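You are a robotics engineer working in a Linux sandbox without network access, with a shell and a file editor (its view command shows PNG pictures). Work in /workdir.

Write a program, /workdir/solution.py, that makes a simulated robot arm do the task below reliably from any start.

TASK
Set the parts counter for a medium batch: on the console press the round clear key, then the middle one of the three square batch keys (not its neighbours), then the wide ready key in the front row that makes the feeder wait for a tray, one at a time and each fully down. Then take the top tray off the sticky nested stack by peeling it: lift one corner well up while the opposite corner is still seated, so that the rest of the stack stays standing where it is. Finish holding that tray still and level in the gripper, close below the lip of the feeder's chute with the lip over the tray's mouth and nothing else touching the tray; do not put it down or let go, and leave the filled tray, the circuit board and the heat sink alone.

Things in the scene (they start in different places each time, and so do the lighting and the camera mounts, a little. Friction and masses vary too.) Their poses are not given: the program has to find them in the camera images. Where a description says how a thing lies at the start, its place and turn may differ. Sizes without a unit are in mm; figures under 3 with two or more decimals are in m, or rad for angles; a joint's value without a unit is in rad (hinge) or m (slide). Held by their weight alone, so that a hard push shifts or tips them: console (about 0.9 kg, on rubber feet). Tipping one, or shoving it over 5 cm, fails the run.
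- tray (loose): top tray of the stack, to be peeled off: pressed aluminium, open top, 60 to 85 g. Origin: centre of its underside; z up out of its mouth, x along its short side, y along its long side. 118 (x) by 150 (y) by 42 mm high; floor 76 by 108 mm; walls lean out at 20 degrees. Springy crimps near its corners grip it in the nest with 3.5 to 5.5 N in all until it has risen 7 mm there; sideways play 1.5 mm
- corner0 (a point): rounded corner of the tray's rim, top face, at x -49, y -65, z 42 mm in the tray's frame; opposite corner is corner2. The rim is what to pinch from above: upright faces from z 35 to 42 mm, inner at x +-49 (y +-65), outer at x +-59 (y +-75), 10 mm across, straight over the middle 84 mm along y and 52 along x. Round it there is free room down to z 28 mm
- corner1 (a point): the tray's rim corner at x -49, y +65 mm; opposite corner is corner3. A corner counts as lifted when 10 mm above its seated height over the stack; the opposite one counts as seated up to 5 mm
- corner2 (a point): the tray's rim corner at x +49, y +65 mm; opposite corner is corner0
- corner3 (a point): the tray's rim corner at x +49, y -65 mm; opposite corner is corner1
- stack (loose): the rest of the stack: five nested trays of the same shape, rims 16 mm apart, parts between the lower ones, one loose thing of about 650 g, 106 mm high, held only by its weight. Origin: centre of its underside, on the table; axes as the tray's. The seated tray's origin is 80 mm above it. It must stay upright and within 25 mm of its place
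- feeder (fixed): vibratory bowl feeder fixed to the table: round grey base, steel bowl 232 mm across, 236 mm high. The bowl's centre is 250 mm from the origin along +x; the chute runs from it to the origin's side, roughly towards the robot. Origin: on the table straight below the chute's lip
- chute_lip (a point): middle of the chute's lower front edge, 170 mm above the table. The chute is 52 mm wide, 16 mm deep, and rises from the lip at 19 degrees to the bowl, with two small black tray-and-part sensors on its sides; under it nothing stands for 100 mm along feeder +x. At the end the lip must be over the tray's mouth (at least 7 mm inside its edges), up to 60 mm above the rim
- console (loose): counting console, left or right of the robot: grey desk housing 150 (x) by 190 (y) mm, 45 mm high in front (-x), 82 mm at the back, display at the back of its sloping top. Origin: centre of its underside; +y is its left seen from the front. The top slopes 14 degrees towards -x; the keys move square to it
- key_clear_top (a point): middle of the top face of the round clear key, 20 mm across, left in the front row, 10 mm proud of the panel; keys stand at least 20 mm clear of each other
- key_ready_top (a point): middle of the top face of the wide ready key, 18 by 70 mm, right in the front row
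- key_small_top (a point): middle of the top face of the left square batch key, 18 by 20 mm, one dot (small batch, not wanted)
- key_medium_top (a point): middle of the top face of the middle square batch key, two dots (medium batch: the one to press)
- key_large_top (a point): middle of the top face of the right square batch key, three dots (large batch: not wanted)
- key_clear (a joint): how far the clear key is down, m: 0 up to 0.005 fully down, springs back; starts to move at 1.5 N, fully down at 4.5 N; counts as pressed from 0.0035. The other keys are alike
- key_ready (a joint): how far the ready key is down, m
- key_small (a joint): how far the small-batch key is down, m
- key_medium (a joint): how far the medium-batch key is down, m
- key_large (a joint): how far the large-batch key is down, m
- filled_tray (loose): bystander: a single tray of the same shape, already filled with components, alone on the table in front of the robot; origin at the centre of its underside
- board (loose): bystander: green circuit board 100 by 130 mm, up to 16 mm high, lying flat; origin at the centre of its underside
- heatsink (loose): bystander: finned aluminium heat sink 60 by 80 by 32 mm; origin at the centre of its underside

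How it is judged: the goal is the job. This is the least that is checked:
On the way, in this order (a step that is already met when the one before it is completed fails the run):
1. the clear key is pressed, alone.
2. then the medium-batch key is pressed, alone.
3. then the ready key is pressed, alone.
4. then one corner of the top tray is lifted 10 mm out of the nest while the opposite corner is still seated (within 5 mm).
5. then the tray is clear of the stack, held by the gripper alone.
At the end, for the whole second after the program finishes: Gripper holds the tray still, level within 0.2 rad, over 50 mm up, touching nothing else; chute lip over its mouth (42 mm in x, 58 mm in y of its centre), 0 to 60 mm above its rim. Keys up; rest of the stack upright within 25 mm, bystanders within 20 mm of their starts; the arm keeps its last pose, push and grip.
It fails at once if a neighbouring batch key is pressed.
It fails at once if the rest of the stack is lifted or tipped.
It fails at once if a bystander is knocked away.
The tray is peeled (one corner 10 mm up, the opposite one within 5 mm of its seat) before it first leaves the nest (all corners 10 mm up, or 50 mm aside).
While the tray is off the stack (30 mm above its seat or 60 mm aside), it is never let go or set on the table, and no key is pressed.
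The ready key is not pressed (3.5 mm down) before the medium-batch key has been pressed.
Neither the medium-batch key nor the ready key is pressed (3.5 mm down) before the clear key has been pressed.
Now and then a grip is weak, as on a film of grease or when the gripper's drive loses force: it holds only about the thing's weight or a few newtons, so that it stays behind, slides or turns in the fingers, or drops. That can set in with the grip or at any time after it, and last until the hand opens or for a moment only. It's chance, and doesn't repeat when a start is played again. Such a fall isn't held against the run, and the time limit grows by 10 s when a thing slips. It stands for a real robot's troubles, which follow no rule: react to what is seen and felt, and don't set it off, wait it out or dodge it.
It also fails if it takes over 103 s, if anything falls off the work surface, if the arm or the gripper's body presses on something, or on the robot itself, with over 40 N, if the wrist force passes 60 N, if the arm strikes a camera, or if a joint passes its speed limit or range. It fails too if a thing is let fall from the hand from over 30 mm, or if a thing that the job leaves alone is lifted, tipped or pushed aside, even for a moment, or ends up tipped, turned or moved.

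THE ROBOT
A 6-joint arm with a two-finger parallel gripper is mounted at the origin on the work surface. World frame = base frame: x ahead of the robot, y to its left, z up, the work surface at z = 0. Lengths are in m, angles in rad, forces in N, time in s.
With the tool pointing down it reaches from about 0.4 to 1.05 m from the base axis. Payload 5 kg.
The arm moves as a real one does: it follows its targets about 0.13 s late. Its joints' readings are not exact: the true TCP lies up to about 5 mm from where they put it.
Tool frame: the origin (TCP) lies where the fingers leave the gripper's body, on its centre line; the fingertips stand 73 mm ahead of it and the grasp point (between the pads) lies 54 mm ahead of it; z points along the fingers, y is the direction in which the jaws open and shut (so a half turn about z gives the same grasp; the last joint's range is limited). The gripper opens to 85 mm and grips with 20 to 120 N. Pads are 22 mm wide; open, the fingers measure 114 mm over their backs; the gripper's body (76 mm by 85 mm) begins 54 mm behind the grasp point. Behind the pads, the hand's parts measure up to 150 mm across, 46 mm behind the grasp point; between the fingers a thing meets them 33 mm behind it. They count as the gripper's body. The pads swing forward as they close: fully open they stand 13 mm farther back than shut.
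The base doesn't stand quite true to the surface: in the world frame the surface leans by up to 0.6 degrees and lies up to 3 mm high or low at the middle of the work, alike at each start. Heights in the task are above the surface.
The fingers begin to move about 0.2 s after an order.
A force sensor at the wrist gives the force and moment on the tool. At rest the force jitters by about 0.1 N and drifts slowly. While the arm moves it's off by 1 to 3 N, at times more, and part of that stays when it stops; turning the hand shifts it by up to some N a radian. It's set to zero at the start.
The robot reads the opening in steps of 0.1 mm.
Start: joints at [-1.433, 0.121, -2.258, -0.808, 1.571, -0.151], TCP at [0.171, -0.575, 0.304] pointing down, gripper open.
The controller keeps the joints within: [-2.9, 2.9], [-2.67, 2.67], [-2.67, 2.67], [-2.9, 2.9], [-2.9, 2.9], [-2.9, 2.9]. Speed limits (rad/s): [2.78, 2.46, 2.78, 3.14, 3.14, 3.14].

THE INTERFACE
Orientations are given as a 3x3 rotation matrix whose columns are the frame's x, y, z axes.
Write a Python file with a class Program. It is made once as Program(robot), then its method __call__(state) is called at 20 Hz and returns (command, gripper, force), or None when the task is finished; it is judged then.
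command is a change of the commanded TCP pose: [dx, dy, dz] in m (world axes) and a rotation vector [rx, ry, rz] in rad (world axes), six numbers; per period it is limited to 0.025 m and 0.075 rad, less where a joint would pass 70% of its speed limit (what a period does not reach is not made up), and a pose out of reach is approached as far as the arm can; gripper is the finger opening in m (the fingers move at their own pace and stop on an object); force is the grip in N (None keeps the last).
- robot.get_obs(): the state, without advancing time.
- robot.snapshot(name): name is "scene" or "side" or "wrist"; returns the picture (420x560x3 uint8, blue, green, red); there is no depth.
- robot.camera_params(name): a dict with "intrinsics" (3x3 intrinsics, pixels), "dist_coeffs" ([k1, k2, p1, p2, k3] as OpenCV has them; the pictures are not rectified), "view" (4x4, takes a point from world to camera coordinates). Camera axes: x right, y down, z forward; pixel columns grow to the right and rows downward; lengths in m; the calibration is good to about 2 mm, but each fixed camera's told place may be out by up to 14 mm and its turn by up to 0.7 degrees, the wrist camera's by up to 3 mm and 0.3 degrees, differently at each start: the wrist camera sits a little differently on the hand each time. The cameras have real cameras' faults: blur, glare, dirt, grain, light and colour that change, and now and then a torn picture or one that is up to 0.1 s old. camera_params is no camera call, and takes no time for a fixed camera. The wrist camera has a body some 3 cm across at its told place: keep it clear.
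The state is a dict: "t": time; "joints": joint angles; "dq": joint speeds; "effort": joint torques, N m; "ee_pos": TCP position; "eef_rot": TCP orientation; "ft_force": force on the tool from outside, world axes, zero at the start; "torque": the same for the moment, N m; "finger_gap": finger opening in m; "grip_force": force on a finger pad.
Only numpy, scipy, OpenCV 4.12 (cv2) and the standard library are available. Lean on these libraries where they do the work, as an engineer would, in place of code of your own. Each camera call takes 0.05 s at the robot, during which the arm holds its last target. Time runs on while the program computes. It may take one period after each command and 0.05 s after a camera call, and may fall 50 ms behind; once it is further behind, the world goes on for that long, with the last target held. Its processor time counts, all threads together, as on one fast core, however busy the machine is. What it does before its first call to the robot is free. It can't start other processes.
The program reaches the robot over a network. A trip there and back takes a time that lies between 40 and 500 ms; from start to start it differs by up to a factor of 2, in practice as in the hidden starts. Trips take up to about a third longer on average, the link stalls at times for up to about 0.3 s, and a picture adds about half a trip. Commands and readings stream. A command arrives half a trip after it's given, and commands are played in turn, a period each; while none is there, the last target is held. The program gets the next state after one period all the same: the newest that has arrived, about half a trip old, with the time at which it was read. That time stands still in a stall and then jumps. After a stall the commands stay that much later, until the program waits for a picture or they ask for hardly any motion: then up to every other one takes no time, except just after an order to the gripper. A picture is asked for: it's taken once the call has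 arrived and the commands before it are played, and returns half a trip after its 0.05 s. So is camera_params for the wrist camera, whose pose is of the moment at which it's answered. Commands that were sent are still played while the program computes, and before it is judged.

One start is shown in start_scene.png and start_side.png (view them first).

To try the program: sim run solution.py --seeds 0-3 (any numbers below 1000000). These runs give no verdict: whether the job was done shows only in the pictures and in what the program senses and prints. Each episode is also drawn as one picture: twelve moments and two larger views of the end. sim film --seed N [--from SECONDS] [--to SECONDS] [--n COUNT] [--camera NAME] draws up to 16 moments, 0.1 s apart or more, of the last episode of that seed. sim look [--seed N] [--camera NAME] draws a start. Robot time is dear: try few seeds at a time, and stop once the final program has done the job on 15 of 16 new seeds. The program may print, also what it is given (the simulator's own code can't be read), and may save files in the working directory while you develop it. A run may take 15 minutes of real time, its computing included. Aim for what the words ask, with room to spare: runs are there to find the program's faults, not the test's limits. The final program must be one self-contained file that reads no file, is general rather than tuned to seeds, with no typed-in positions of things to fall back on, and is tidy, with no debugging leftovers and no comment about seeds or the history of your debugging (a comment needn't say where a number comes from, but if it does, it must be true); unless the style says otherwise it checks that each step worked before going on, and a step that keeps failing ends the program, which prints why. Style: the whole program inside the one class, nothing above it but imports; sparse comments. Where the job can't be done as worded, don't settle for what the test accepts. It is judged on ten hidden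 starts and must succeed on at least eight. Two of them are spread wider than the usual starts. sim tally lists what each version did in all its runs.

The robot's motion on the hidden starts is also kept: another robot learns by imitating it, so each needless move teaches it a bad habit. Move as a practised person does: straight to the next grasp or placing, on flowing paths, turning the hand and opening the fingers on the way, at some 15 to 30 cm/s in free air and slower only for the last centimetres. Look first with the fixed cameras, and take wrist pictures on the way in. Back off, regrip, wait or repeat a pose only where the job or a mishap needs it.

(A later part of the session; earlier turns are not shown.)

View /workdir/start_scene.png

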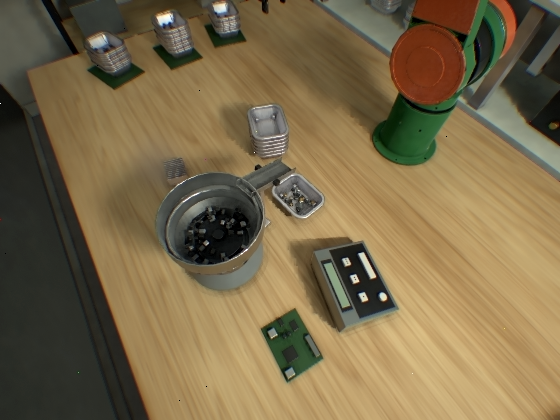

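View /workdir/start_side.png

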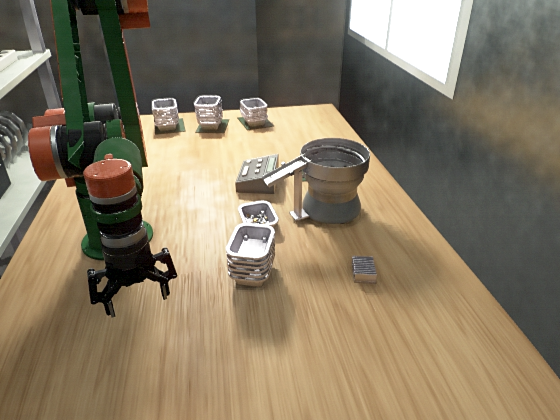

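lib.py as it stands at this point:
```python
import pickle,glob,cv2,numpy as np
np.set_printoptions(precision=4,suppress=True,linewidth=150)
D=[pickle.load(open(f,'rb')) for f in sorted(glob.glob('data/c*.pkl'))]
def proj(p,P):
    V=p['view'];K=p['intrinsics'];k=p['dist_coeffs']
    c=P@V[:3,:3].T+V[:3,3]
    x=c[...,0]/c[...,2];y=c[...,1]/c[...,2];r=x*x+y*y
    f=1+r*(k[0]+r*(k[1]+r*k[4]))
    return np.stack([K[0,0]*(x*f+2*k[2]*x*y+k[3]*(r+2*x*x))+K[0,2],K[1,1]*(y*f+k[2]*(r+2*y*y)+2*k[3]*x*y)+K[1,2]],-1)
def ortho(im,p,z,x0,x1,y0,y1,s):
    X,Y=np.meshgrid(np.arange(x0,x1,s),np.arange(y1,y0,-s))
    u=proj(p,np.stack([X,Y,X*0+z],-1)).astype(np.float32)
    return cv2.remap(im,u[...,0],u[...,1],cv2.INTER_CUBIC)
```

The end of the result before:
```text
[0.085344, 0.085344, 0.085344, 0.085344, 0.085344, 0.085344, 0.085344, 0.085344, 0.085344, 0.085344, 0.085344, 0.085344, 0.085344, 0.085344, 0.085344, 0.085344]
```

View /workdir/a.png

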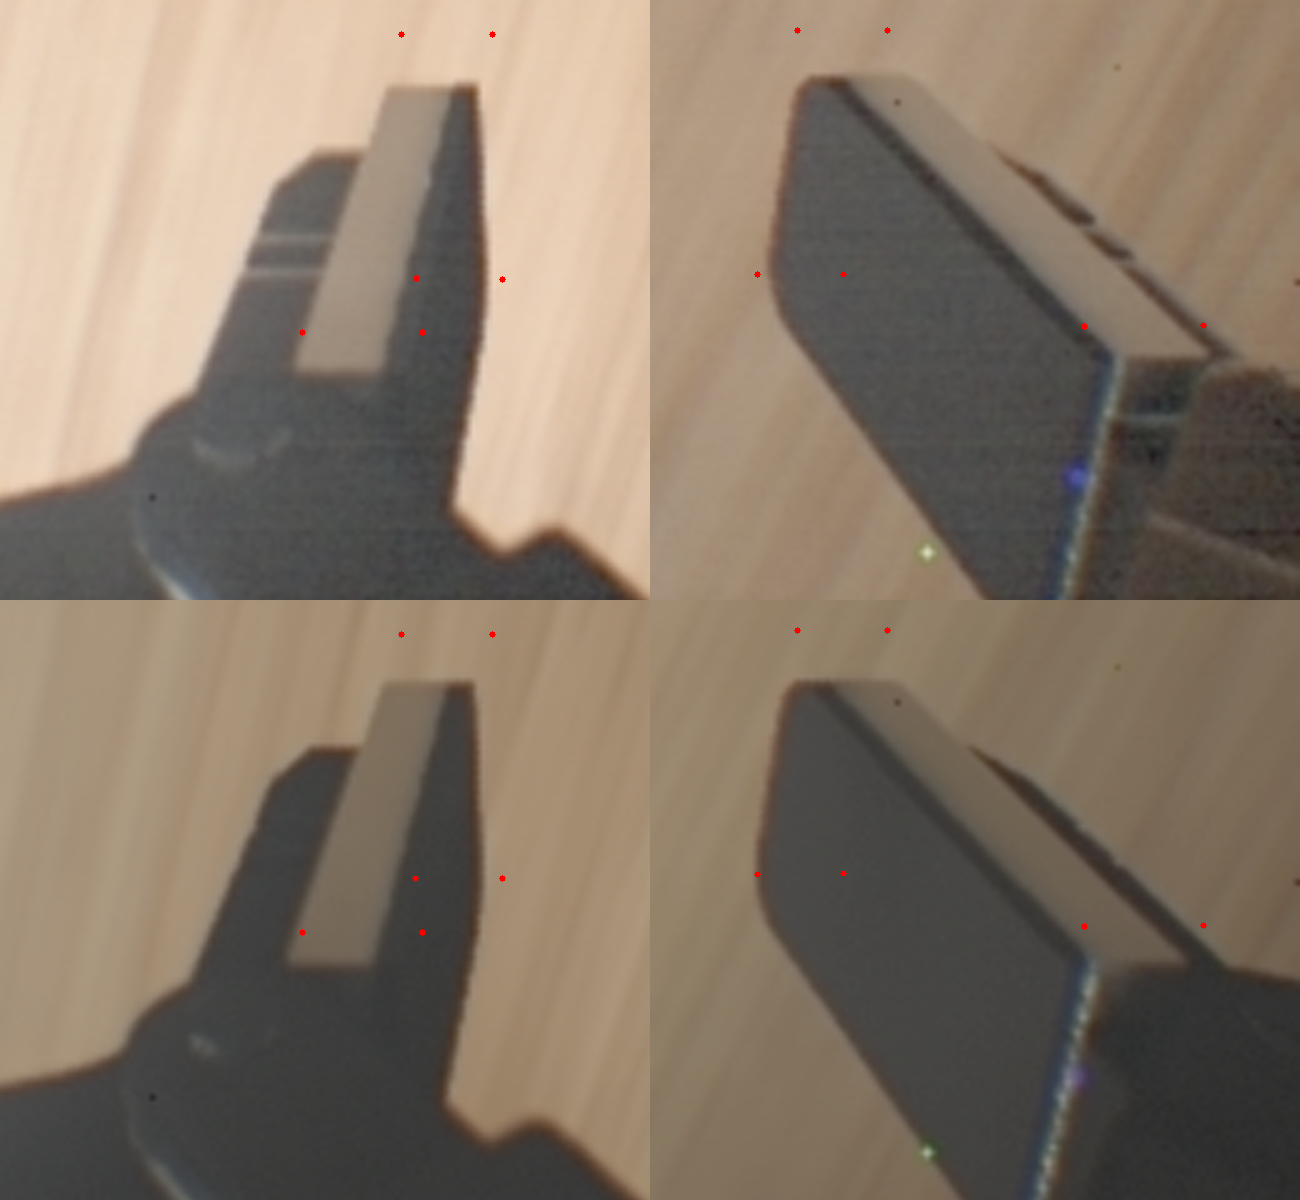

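```bash
cd /workdir; cat > per.py <<'E'
import numpy as np, cv2
from lib import proj
def line(a,b,step):
    a,b=np.array(a,float),np.array(b,float);L=np.linalg.norm(b-a);n=max(1,round(L/step))
    return np.hstack([a+(b-a)*((np.arange(n)+.5)/n)[:,None],np.tile((b-a)/L,(n,1))])
def loop(cx,cy,hx,hy,r,z,step):
    out=[]
    for k,(sx,sy) in enumerate([(1,1),(-1,1),(-1,-1),(1,-1)]):
        c=np.array([cx+sx*(hx-r),cy+sy*(hy-r),z])
        n=round(r*np.pi/2/step)
        a=(k+(np.arange(n)+.5)/max(n,1))*np.pi/2
        out.append(np.hstack([c+r*np.c_[np.cos(a),np.sin(a),0*a],np.c_[-np.sin(a),np.cos(a),0*a]]))
        e=(k+1)*np.pi/2;t=np.array([-np.sin(e),np.cos(e),0]);s=c+r*np.array([np.cos(e),np.sin(e),0])
        L=2*((hx if k%2==0 else hy)-r)
        if L>1e-6: out.append(line(s,s+L*t,step))
    return np.vstack(out)
def feats(im):
    f=cv2.GaussianBlur(cv2.medianBlur(im,3).astype(np.float32),(0,0),.7)+8
    lum=np.log(f.mean(2));ch=cv2.GaussianBlur(np.log(f[...,2]/f[...,0]),(0,0),1.)
    return np.dstack([lum,ch])
def search(F,p,model,yaws,box,step,blur=0):
    pad=int(np.hypot(model[:,0],model[:,1]).max()/step)+2
    xs=np.arange(box[0],box[1],step);ys=np.arange(box[2],box[3],step)
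    X,Y=np.meshgrid(xs[0]+step*np.arange(-pad,len(xs)+pad),ys[0]+step*np.arange(-pad,len(ys)+pad))
    lay={}
    zs=np.round(model[:,2]/(2*step)).astype(int)
    for k in set(zs):
        u=proj(p,np.dstack([X,Y,X*0+model[zs==k,2].mean()])).astype(np.float32)
        o=cv2.remap(F,u,None,cv2.INTER_LINEAR,borderMode=cv2.BORDER_REPLICATE)
        gx=cv2.Sobel(o,-1,1,0)/8;gy=cv2.Sobel(o,-1,0,1)/8
        a=(gx*gx).sum(2);b=(gy*gy).sum(2);c=(gx*gy).sum(2)
        n=a+b+.06**2
        lay[k]=[(b-a)/n,-2*c/n]
        if blur: lay[k]=[cv2.GaussianBlur(l,(0,0),blur) for l in lay[k]]
    S=np.zeros((len(yaws),len(ys),len(xs)),np.float32)
    for s,yaw in zip(S,yaws):
        c,n=np.cos(yaw),np.sin(yaw)
        J=np.round((c*model[:,0]-n*model[:,1])/step).astype(int)+pad
        I=np.round((n*model[:,0]+c*model[:,1])/step).astype(int)+pad
        A=2*(np.arctan2(model[:,4],model[:,3])+yaw)
        for i,j,k,a in zip(I,J,zs,A):
            for l,w in zip(lay[k],(np.cos(a),np.sin(a))):
                cv2.scaleAdd(l[i:i+len(ys),j:j+len(xs)],w/len(model),s,s)
    return S,xs,ys
def best(S,xs,ys,yaws):
    k,i,j=np.unravel_index(S.argmax(),S.shape);return np.array([xs[j],ys[i],yaws[k]]),S.max()
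def place(m,q):
    c,s=np.cos(q[2]),np.sin(q[2]);R=np.array([[c,-s,0],[s,c,0],[0,0,1]])
    return m[:,:3]@R.T+[q[0],q[1],0]
def slope(m):
    m=m.copy();m[:,2]+=.0635+m[:,0]*.2467;return m
st=.009
CON=slope(np.vstack([loop(0,0,.075,.095,0,0,.02),loop(-.044,.06,.01,.01,.01,.01,st),loop(-.044,-.026,.009,.035,0,.01,st),*[loop(0,y,.009,.01,0,.01,st) for y in(-.045,0,.045)],loop(.045,0,.01,.058,0,0,.015)]))
def TRAY(z): return np.vstack([loop(0,0,.059,.075,.033,z,.01),loop(0,0,.049,.065,.023,z,.016)])
BOWL=loop(0,0,.116,.116,.116,.236,.012)
def ch(x,y,h): return [x-.25-h*.326,y,.17+x*.344+h*.946]
CH=np.vstack([line(ch(0,.026,.016),ch(.12,.026,.016),.008),line(ch(0,-.026,.016),ch(.12,-.026,.016),.008),line(ch(0,.026,0),ch(.12,.026,0),.008),line(ch(0,-.026,0),ch(0,.026,0),.006)])
if __name__=='__main__':
    from lib import *
    import time
    ims=[]
    for d in D:
        t=time.process_time()
        F=feats(d['scene'][0]);p=d['scene_p'];im=cv2.resize(d['scene'][0],None,fx=2,fy=2)
        def draw(m,q,c):
            for u in proj(p,place(m,q)): cv2.circle(im,tuple((u*2+1).astype(int)),1,c,-1)
        y=np.array([0.]);b,sb=best(*search(F,p,BOWL,y,(.6,1.2,-.4,.4),.004),y);draw(BOWL,b,(0,0,255))
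        y=np.radians(np.arange(-80,80,1.));c,sc=best(*search(F,p,CH,y,(b[0]-.004,b[0]+.005,b[1]-.004,b[1]+.005),.004),y);draw(CH,c,(0,0,255))
        y=np.radians(np.arange(-75,76,5.));S,xs,ys=search(F,p,CON,y,(.3,.85,-.6,.6),.004);k,sk=best(S,xs,ys,y);draw(CON,k,(255,0,0))
        S[:,np.hypot(*np.meshgrid(xs-k[0],ys-k[1]))<.08]=0;sk2=S.max()
        y=np.radians(np.arange(-90,90,6.));S,xs,ys=search(F,p,TRAY(.122),y,(.3,.85,-.6,.6),.004);s,ss=best(S,xs,ys,y);draw(TRAY(.122),s,(0,255,0))
        S[:,np.hypot(*np.meshgrid(xs-s[0],ys-s[1]))<.08]=0;ss2=S.max()
        print('bowl',b[:2],'%.2f'%sb,c[2].round(2),'%.2f'%sc,'con',k,'%.2f %.2f'%(sk,sk2),'stack',s,'%.2f %.2f'%(ss,ss2),'%.2f'%(time.process_time()-t))
        ims.append(im[180:760,100:900])
    for k in (0,8): cv2.imwrite(f'o{k}.png',cv2.resize(np.vstack([np.hstack((ims[k:k+8]+ims[:1])[i:i+3]) for i in (0,3,6)]),None,fx=.75,fy=.75,interpolation=cv2.INTER_AREA))
E
python3 per.py
```

View /workdir/o0.png

```text
bowl [ 0.876 -0.12 ] 0.67 -0.21 0.53 con [0.492  0.324  0.1745] 0.70 0.30 stack [ 0.508   0.076  -0.3142] 0.65 0.60 0.22
bowl [0.828 0.064] 0.70 0.05 0.55 con [ 0.488   0.316  -0.3491] 0.74 0.29 stack [ 0.588  -0.22   -0.3142] 0.70 0.66 0.17
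bowl [0.756 0.108] 0.77 0.17 0.38 con [ 0.516   0.26   -0.0873] 0.65 0.26 stack [ 0.564  -0.26    0.4189] 0.66 0.55 0.17
bowl [0.908 0.068] 0.62 0.0 0.61 con [ 0.52    0.268  -0.2618] 0.71 0.28 stack [ 0.528   0.024  -0.5236] 0.65 0.63 0.17
bowl [0.772 0.068] 0.86 0.02 0.46 con [ 0.512   0.3    -0.2618] 0.69 0.30 stack [ 0.52   -0.36    0.2094] 0.61 0.50 0.17
bowl [ 0.916 -0.012] 0.88 -0.09 0.62 con [ 0.544  -0.28   -0.0873] 0.60 0.25 stack [0.504  0.28   0.6283] 0.79 0.60 0.17
bowl [0.928 0.008] 0.70 0.0 0.55 con [ 0.48   -0.312  -0.3491] 0.59 0.32 stack [ 0.46    0.252  -0.4189] 0.84 0.72 0.17
bowl [0.892 0.064] 0.66 -0.14 0.58 con [0.512  0.3    0.2618] 0.76 0.32 stack [0.524 0.072 0.   ] 0.71 0.69 0.17
bowl [0.868 0.14 ] 0.82 0.1 0.57 con [ 0.536  -0.304  -0.0873] 0.61 0.31 stack [0.48   0.34   0.1047] 0.64 0.61 0.18
bowl [0.896 0.024] 0.70 0.05 0.56 con [ 0.512  -0.252   0.3491] 0.59 0.26 stack [ 0.536   0.22   -0.8378] 0.71 0.61 0.18
bowl [ 0.804 -0.076] 0.81 -0.17 0.58 con [0.5    0.336  0.2618] 0.73 0.28 stack [ 0.528   0.072  -0.1047] 0.73 0.63 0.17
bowl [0.756 0.08 ] 0.80 0.07 0.41 con [ 0.48   -0.268  -0.2618] 0.60 0.28 stack [0.564  0.224  0.1047] 0.77 0.51 0.18
bowl [0.736 0.132] 0.80 -0.09 0.52 con [ 0.532   0.32   -0.3491] 0.69 0.26 stack [ 0.424 -0.392  0.   ] 0.62 0.58 0.18
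bowl [ 0.832 -0.08 ] 0.72 -0.09 0.51 con [ 0.52    0.328  -0.4363] 0.72 0.27 stack [ 0.464   0.048  -0.2094] 0.66 0.57 0.18
bowl [ 0.928 -0.056] 0.56 -0.05 0.51 con [ 0.516  -0.272   0.1745] 0.56 0.28 stack [ 0.556   0.228  -0.4189] 0.77 0.64 0.18
bowl [ 0.824 -0.116] 0.67 -0.23 0.49 con [ 0.504  -0.304  -0.0873] 0.61 0.28 stack [0.436  0.292  0.1047] 0.80 0.53 0.18
```

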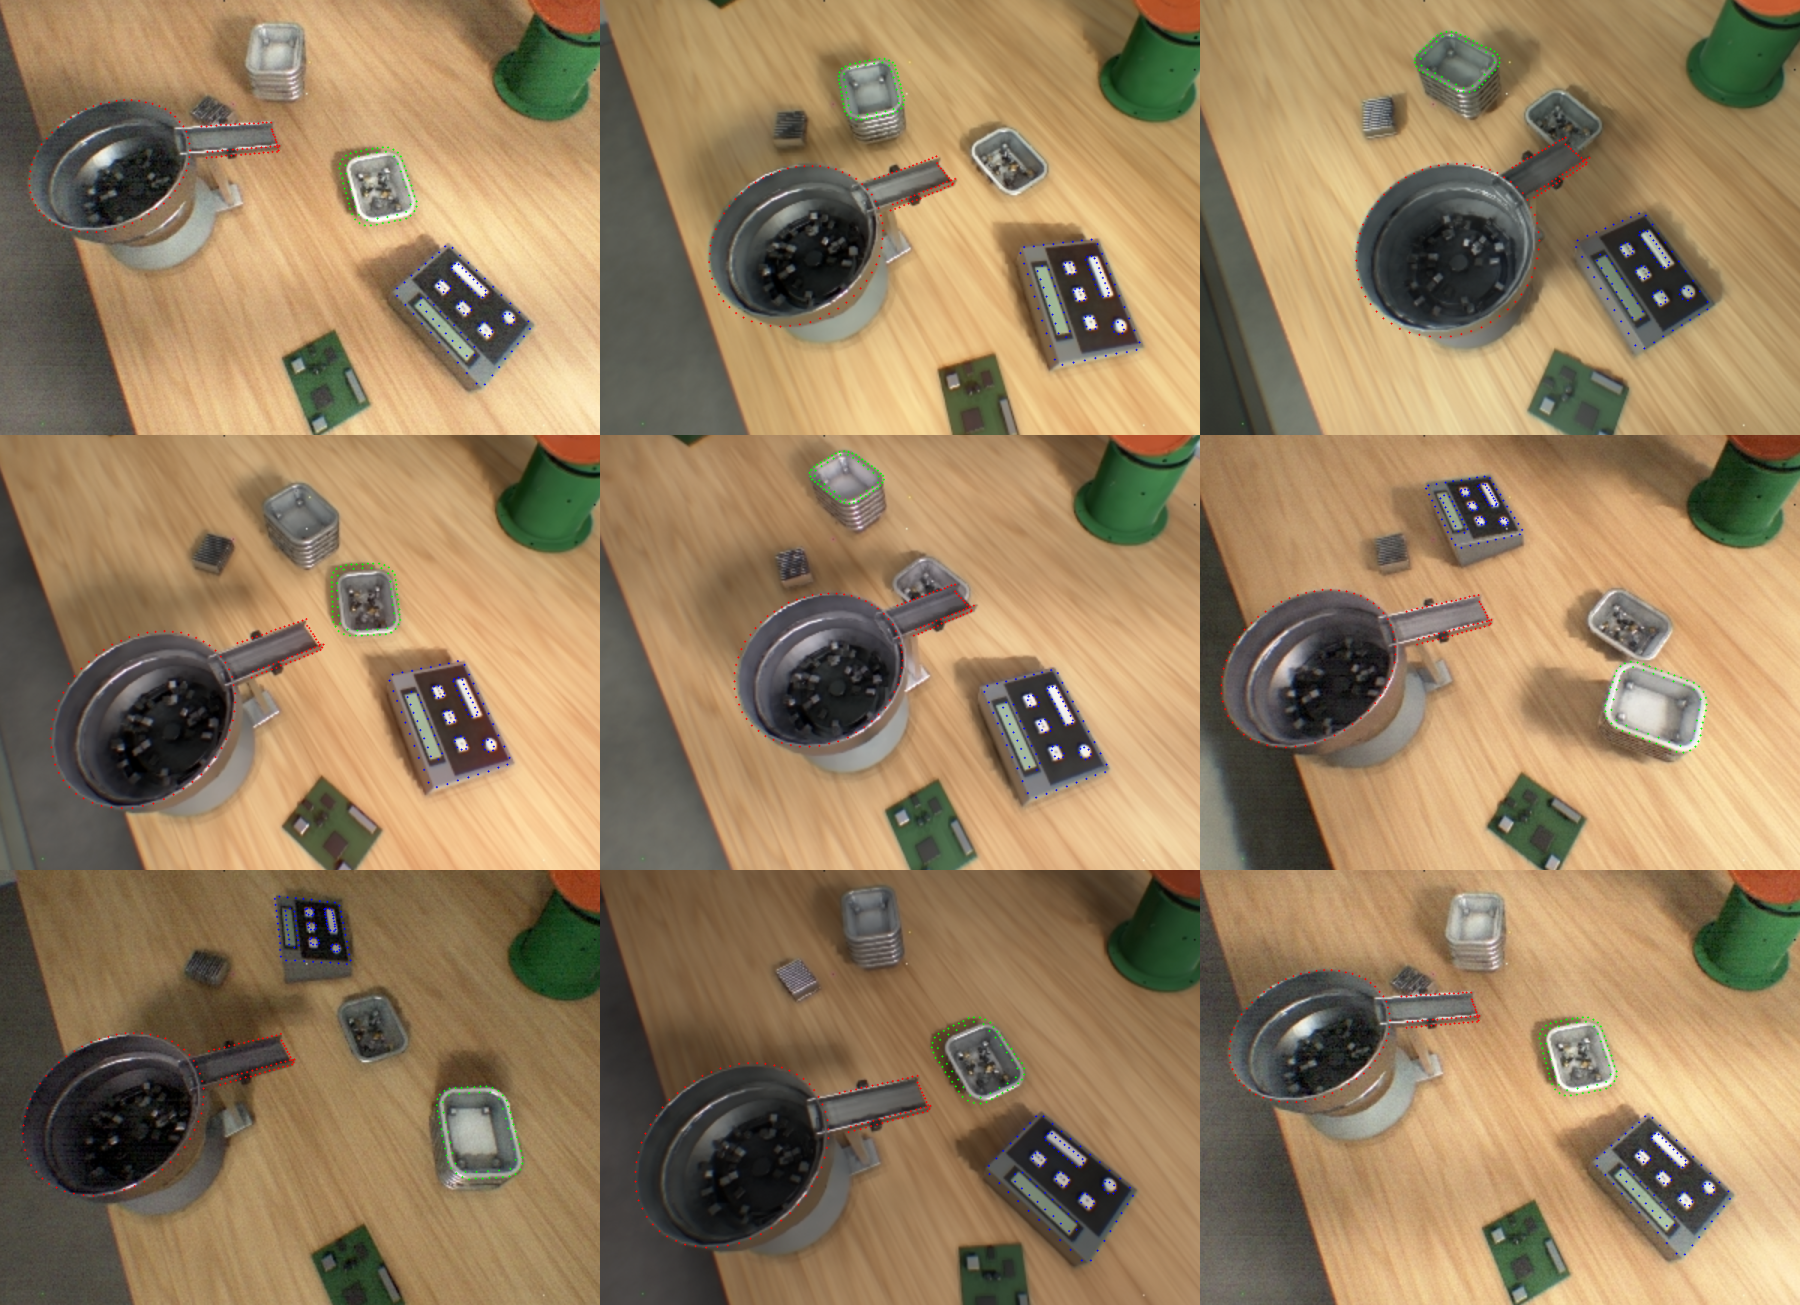

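```bash
cd /workdir; mkdir -p log; cat > cal.py <<'E'
import sys; sys.path.insert(0,'/workdir')
import numpy as np, cv2, pickle, time
from scipy.spatial.transform import Rotation as Rot
from per import *
def down(yaw): return Rot.from_euler('z',yaw).as_matrix()@np.diag([1.,-1,-1])
class Program:
    def __init__(s, robot):
        s.r=robot; s.g=s.task(); s.L=[]; s.P=[]; s.grip=.085; s.f=40
    def __call__(s, st):
        s.st=st
        if not s.L: s.p=st['ee_pos'].copy(); s.R=st['eef_rot'].copy()
        s.L.append((dict(st),s.p.copy(),s.R.copy()))
        try: c=next(s.g)
        except StopIteration:
            pickle.dump((s.L,s.P),open('/workdir/log/cal_%d.pkl'%(time.time()%100000),'wb')); return None
        return c,s.grip,s.f
    def step(s,p,R):
        c=np.r_[p-s.p,Rot.from_matrix(R@s.R.T).as_rotvec()]; s.p=p; s.R=R; return c
    def move(s,p,R,v=.2):
        p0,R0=s.p,s.R; w=Rot.from_matrix(R@R0.T).as_rotvec()
        n=int(max(4,np.linalg.norm(p-p0)/v*1.5*20,np.linalg.norm(w)/.8*1.5*20))
        for i in range(1,n+1):
            u=i/n;u=u*u*(3-2*u)
            yield s.step(p0+(p-p0)*u,Rot.from_rotvec(w*u).as_matrix()@R0)
    def wait(s,n):
        for _ in range(n): yield np.zeros(6)
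    def pic(s,tag):
        yield from s.wait(10)
        im=s.r.snapshot('wrist'); s.P.append((tag,im,s.r.camera_params('wrist'),s.r.get_obs()))
    def task(s):
        yield from s.pic('start')
        im=s.r.snapshot('scene');p=s.r.camera_params('scene');F=feats(im)
        y=np.radians(np.arange(-75,76,5.));k,_=best(*search(F,p,CON,y,(.3,.85,-.6,.6),.004),y)
        y=np.radians(np.arange(-90,90,6.));t,_=best(*search(F,p,TRAY(.122),y,(.3,.85,-.6,-.17) if k[1]>0 else (.3,.85,.17,.6),.004),y)
        s.P.append(('scene',im,p,(k,t)))
        order=[('con',k,.065),('tray',t,.122)]
        if k[1]>0: order=order[::-1]
        for name,q,z in order:
            if name=='tray': s.grip=.035
            else: s.grip=0.
            for j,(dy,h) in enumerate([(-np.pi/2,.10),(-np.pi/4*.5,.09),(np.pi/4,.09),(-np.pi/2+q[2],.06)]):
                R=down(dy); c=np.r_[q[:2],z+h+.073]
                if name=='tray': c=c+R[:,1]*(.054 if j==3 else .03)
                else: c=c-R[:,0]*.02
                if j==0: yield from s.move(np.r_[c[:2],.33],R,.3)
                yield from s.move(c,R)
                yield from s.pic(name)
            yield from s.move(np.r_[s.p[:2],.33],s.R)
E
sim run cal.py --seeds 7; sim run cal.py --seeds 6; ls log pics
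```

```text
seed 7: ran (35.9 s, 0.12 s of it while the program computed)
  peaks (forces smoothed over 0.04 s; joint_speed as a share of its limit): {'wrist_N': 1.81, 'joint_speed': 0.26}
seed 7 drawn, picture: /workdir/pics/film_17_7.png
1 run
seed 6: ran (32.96 s, 0.12 s of it while the program computed)
  peaks (forces smoothed over 0.04 s; joint_speed as a share of its limit): {'wrist_N': 1.83, 'joint_speed': 0.27}
seed 6 drawn, picture: /workdir/pics/film_18_6.png
1 run
log:
cal_22286.pkl
cal_22311.pkl

pics:
film_17_7.png
film_18_6.png
look_1.png
look_2.png
look_3.png
look_4.png
```

```bash
cd /workdir; python3 -c "
from lib import *
ims=[]
for f in sorted(glob.glob('log/cal*')):
  L,P=pickle.load(open(f,'rb'))
  ims+=[p[1] for p in P if p[0] in('con','tray')]
  print([ (p[3]['finger_gap'],p[3]['ft_force']) for p in P if p[0] in('con','tray')])
  for i in range(0,len(L),12): print(round(L[i][0]['t'],2),L[i][0]['ee_pos']-L[i][1],L[i][0]['ft_force'],L[i][0]['joints'][5].round(2))
cv2.imwrite('a.png',np.vstack([np.hstack(ims[i:i+4]) for i in (0,4,8,12)]))
" | head -70
```

View /workdir/a.png

```text
[(0.035056, array([-0.104 ,  0.013 , -0.0999])), (0.035056, array([-0.7618,  0.6013,  0.1371])), (0.035056, array([-1.653 ,  0.0459,  0.0414])), (0.035056, array([ 0.1577, -0.6072, -0.0964])), (0.0, array([-0.3588, -0.1581, -0.1338])), (0.0, array([-0.3554,  0.1938,  0.3538])), (0.0, array([-1.67  , -0.1137,  0.1788])), (0.0, array([ 0.0852, -0.2142,  0.0694]))]
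0.0 [0. 0. 0.] [0. 0. 0.] -0.15
1.27 [-0.0023 -0.0018  0.    ] [-0.1921  0.0807 -0.0416] -0.15
2.02 [-0.0579 -0.0445 -0.0043] [ 0.6874 -0.6312 -0.2272] -0.06
2.61 [-0.0761 -0.0583 -0.0047] [ 0.0261 -0.3137  1.0795] 0.31
3.22 [-0.0345 -0.0245 -0.0019] [ 0.7556 -0.5695  0.4955] 0.72
3.8 [ 0.0014 -0.0017  0.0176] [ 0.2263 -0.1767  0.5073] 0.83
4.92 [-0.0012  0.0014  0.0012] [ 0.0482 -0.18    0.2751] 0.83
5.49 [-0.0036  0.0059  0.0027] [-0.3207  0.3417 -0.1682] 0.61
6.12 [-0.0035  0.0057  0.0025] [-0.2629 -0.3945 -0.288 ] 0.13
6.72 [-0.0011  0.002   0.0011] [-1.0651  0.2411 -0.3027] -0.27
7.79 [-0.     -0.0003  0.0004] [-0.6524  0.6491  0.2782] -0.36
8.4 [-0.0049 -0.002   0.0013] [-1.2324  0.6875 -0.3496] -0.44
9.02 [-0.007  -0.0024  0.0012] [-1.202   0.9924  0.0973] -0.81
9.61 [-0.0051 -0.002   0.0011] [-2.1109  1.1367  0.2932] -1.24
10.2 [-0.0002 -0.0009  0.0009] [-2.0399 -0.1469 -0.5521] -1.49
11.27 [ 0.001  -0.0008  0.0009] [-1.6851  0.0773 -0.0324] -1.5
11.87 [ 0.0057 -0.0028  0.0027] [-2.0822  0.0927 -0.1104] -1.43
12.47 [ 0.0087 -0.0044  0.004 ] [-1.8667 -0.3429  0.2183] -1.2
13.07 [ 0.0108 -0.0055  0.0049] [-1.0968 -0.2684  0.2957] -0.83
13.68 [ 0.0113 -0.0057  0.0051] [-0.465  -0.5471 -0.5301] -0.38
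14.27 [ 0.0109 -0.0054  0.005 ] [-0.7208  0.3786  0.0156] 0.09
14.87 [ 0.0091 -0.0044  0.0042] [0.3721 0.3776 1.1749] 0.53
15.47 [ 0.0059 -0.0027  0.0029] [ 0.1555  0.1896 -0.231 ] 0.88
16.04 [ 0.0016 -0.0007  0.0011] [-0.0337 -0.5202  0.5619] 1.09
17.14 [ 0.0001 -0.0004 -0.0317] [ 0.3629 -0.9552  0.0604] 1.14
17.74 [-0.0007 -0.0167  0.0052] [ 0.0215 -0.625   1.1563] 1.14
18.35 [-0.0039 -0.0659  0.0012] [-0.5039 -0.3623 -0.0767] 1.2
18.93 [-0.0061 -0.0967  0.0012] [-0.1809 -0.082   1.9153] 1.37
19.54 [-0.0075 -0.0892  0.0006] [-0.5493 -0.2637 -0.5717] 1.65
20.14 [-0.0061 -0.0591 -0.0001] [-0.7103  1.8695  0.9516] 1.87
20.74 [-0.0003 -0.0062  0.0128] [ 0.0856 -0.3301  0.1144] 1.97
21.34 [ 0.0006 -0.0007  0.0259] [-0.0108  0.6547 -0.4764] 1.98
22.45 [0.0006 0.     0.0009] [-0.0188 -0.2896 -0.0213] 1.98
23.05 [0.0031 0.0023 0.0017] [-0.5149 -0.2357 -0.3897] 1.84
23.67 [0.0033 0.003  0.0019] [ 0.1262 -0.8691  0.8179] 1.4
24.27 [0.0015 0.0018 0.001 ] [0.2439 0.944  0.6326] 0.96
24.87 [-0.0001 -0.0001  0.0004] [-0.525   0.4097  0.1063] 0.8
25.93 [-0.0005  0.002   0.0005] [-1.2324  0.683  -0.3062] 0.76
26.54 [-0.0008  0.0041  0.0005] [-0.2971 -0.0962 -0.3457] 0.43
27.12 [-0.0008  0.0038  0.0006] [-1.1562 -0.353   0.2062] -0.03
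27.73 [-0.0001  0.0002  0.0006] [-1.7975  0.1166 -0.1758] -0.39
28.78 [-0.     -0.0006  0.0008] [-1.6657 -0.0057  0.1546] -0.42
29.4 [-0.0012 -0.0031  0.0016] [-0.8694 -0.306   0.3229] -0.32
30.01 [-0.0015 -0.0043  0.0029] [-0.8686  0.5203  0.2411] -0.01
30.57 [-0.0018 -0.0053  0.0038] [ 0.0886 -0.0059  0.3632] 0.41
31.2 [-0.0017 -0.0047  0.0033] [-0.8953  0.183  -0.1084] 0.92
31.77 [-0.0015 -0.0039  0.0025] [-0.3683 -0.368   0.0252] 1.34
32.38 [-0.0009 -0.0019  0.0008] [ 0.1546 -0.4313  0.399 ] 1.64
32.98 [-0.     -0.0004  0.0005] [ 0.0678 -0.0814 -0.1061] 1.72
34.05 [-0.0003 -0.0005 -0.0627] [-0.7139  0.0214 -0.7183] 1.72
[(0.0, array([ 0.1341,  0.2549, -0.2365])), (0.0, array([-1.2867, -0.066 ,  0.3924])), (0.0, array([-2.5459, -1.5772,  0.155 ])), (0.0, array([ 0.6344, -0.3281, -0.0278])), (0.034944, array([-0.0567,  0.245 ,  0.1995])), (0.034944, array([-1.478 ,  0.3056, -0.0768])), (0.034944, array([-2.3556, -1.5658,  0.0488])), (0.034944, array([-0.6308,  0.4318,  0.3289]))]
0.0 [0. 0. 0.] [0. 0. 0.] -0.15
0.95 [-0.0019 -0.0016  0.0001] [-0.0132  0.0249  0.0202] -0.15
1.77 [-0.046  -0.0391 -0.0026] [-0.5807  0.0616  0.0207] -0.07
2.37 [-0.0651 -0.0551 -0.0031] [-1.2804  0.774  -0.7656] 0.27
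2.95 [-0.0554 -0.0449 -0.0025] [-0.9705 -0.3801 -1.1483] 0.68
3.57 [-0.007  -0.0041  0.006 ] [ 0.1334 -0.5413 -0.2902] 0.95
4.17 [ 0.0001 -0.0008  0.0292] [ 0.3327  0.3558 -0.7512] 0.97
5.05 [ 0.0003 -0.0003  0.0007] [-0.1021 -0.1364  0.0893] 0.97
5.64 [0.0031 0.0018 0.0025] [0.168  0.5465 0.1167] 0.81
6.25 [0.0035 0.002  0.0026] [-0.7499  0.6412  1.2304] 0.35
6.85 [0.0022 0.0011 0.0019] [-1.2351  0.417   0.4758] -0.09
7.45 [ 0.0002 -0.0003  0.0007] [-1.4629  0.1188  0.2639] -0.24
8.33 [-0.0007  0.0017  0.0002] [-1.7863  0.0974  0.5707] -0.28
8.95 [-0.0014  0.0035 -0.0003] [-2.5528  0.5327  0.2524] -0.62
9.55 [-0.0014  0.0032 -0.0003] [-2.3102 -0.4774  0.1545] -1.09
10.13 [-0.0009  0.0008 -0.0003] [-2.2107 -1.2682  0.5771] -1.41
11.08 [-0.     -0.0004  0.0006] [-2.516  -1.4084  0.399 ] -1.44
11.68 [-0.0005 -0.002   0.0018] [-1.7763 -1.3769  0.1132] -1.35
```

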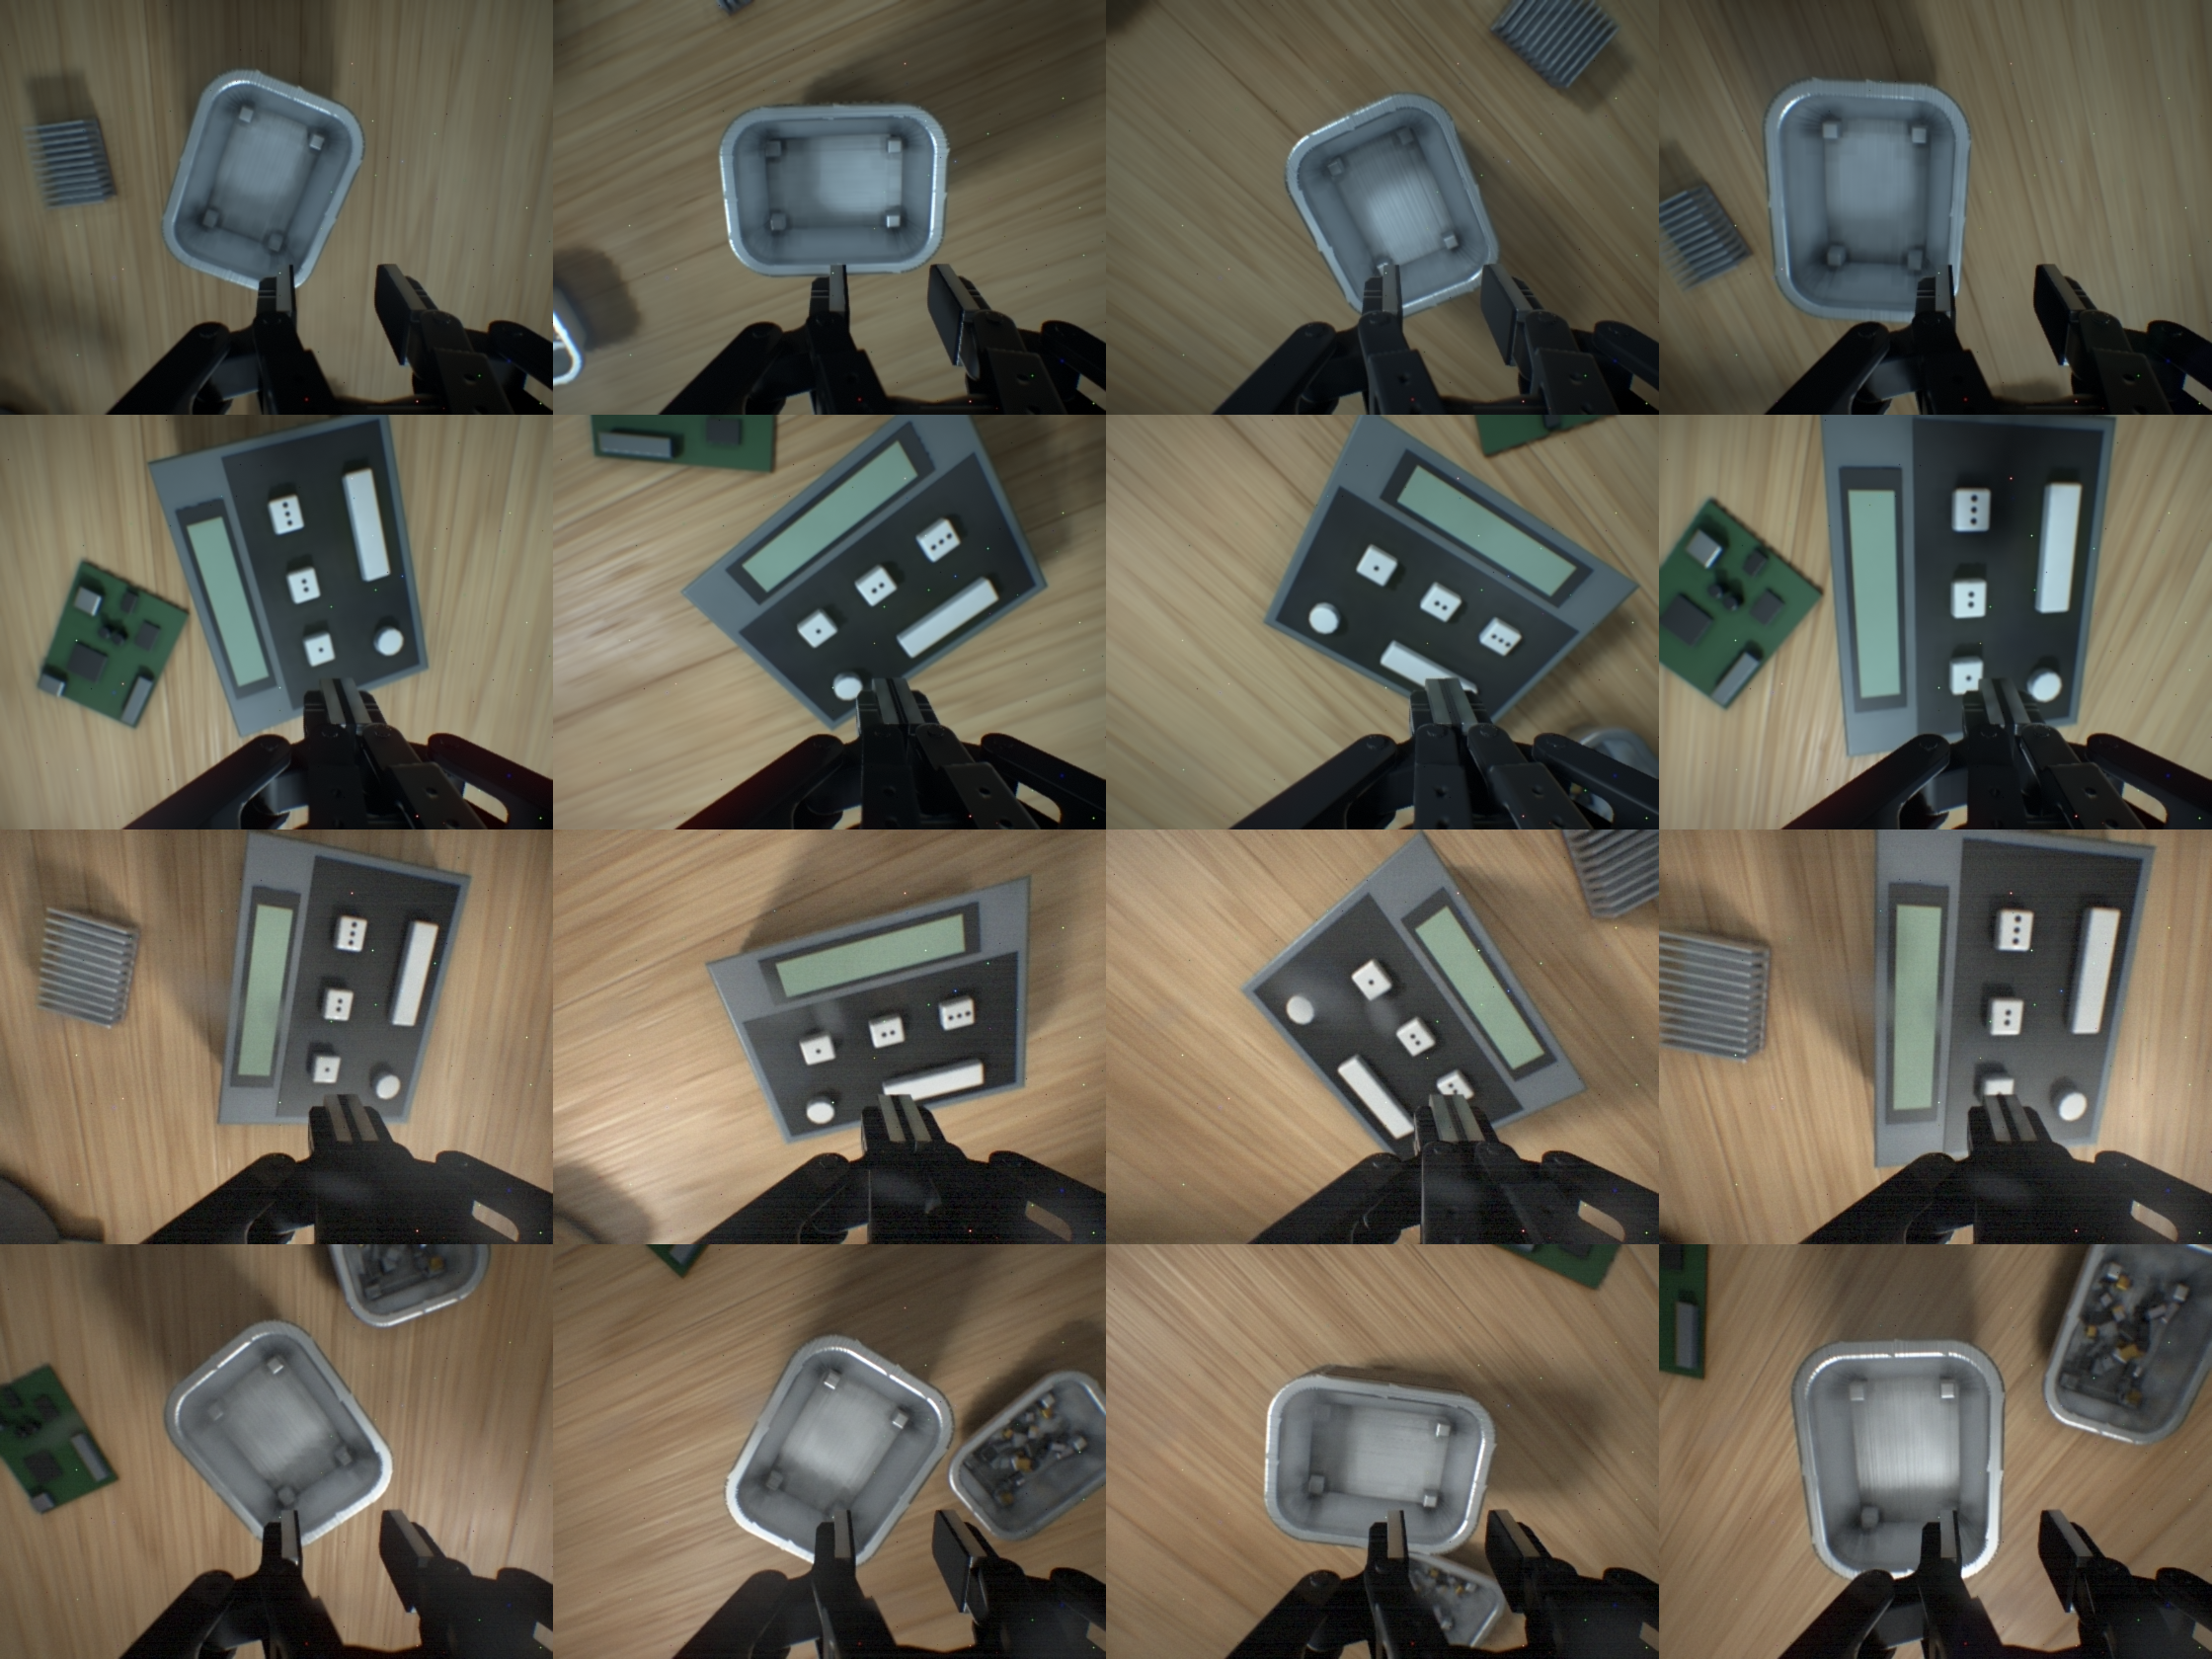

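```bash
cd /workdir; python3 -c "
from lib import *
A,B=[pickle.load(open(f,'rb'))[1] for f in sorted(glob.glob('log/cal*'))]
r=lambda a:cv2.resize(a,None,fx=3.4,fy=3.4,interpolation=cv2.INTER_CUBIC)
cv2.imwrite('a.png',np.vstack([np.hstack([r(A[5][1][70:340,90:340]),r(B[9][1][80:350,120:370])]),np.hstack([r(A[9][1][50:320,190:440]),r(B[5][1][50:320,230:480])])]))
"
```

View /workdir/a.png

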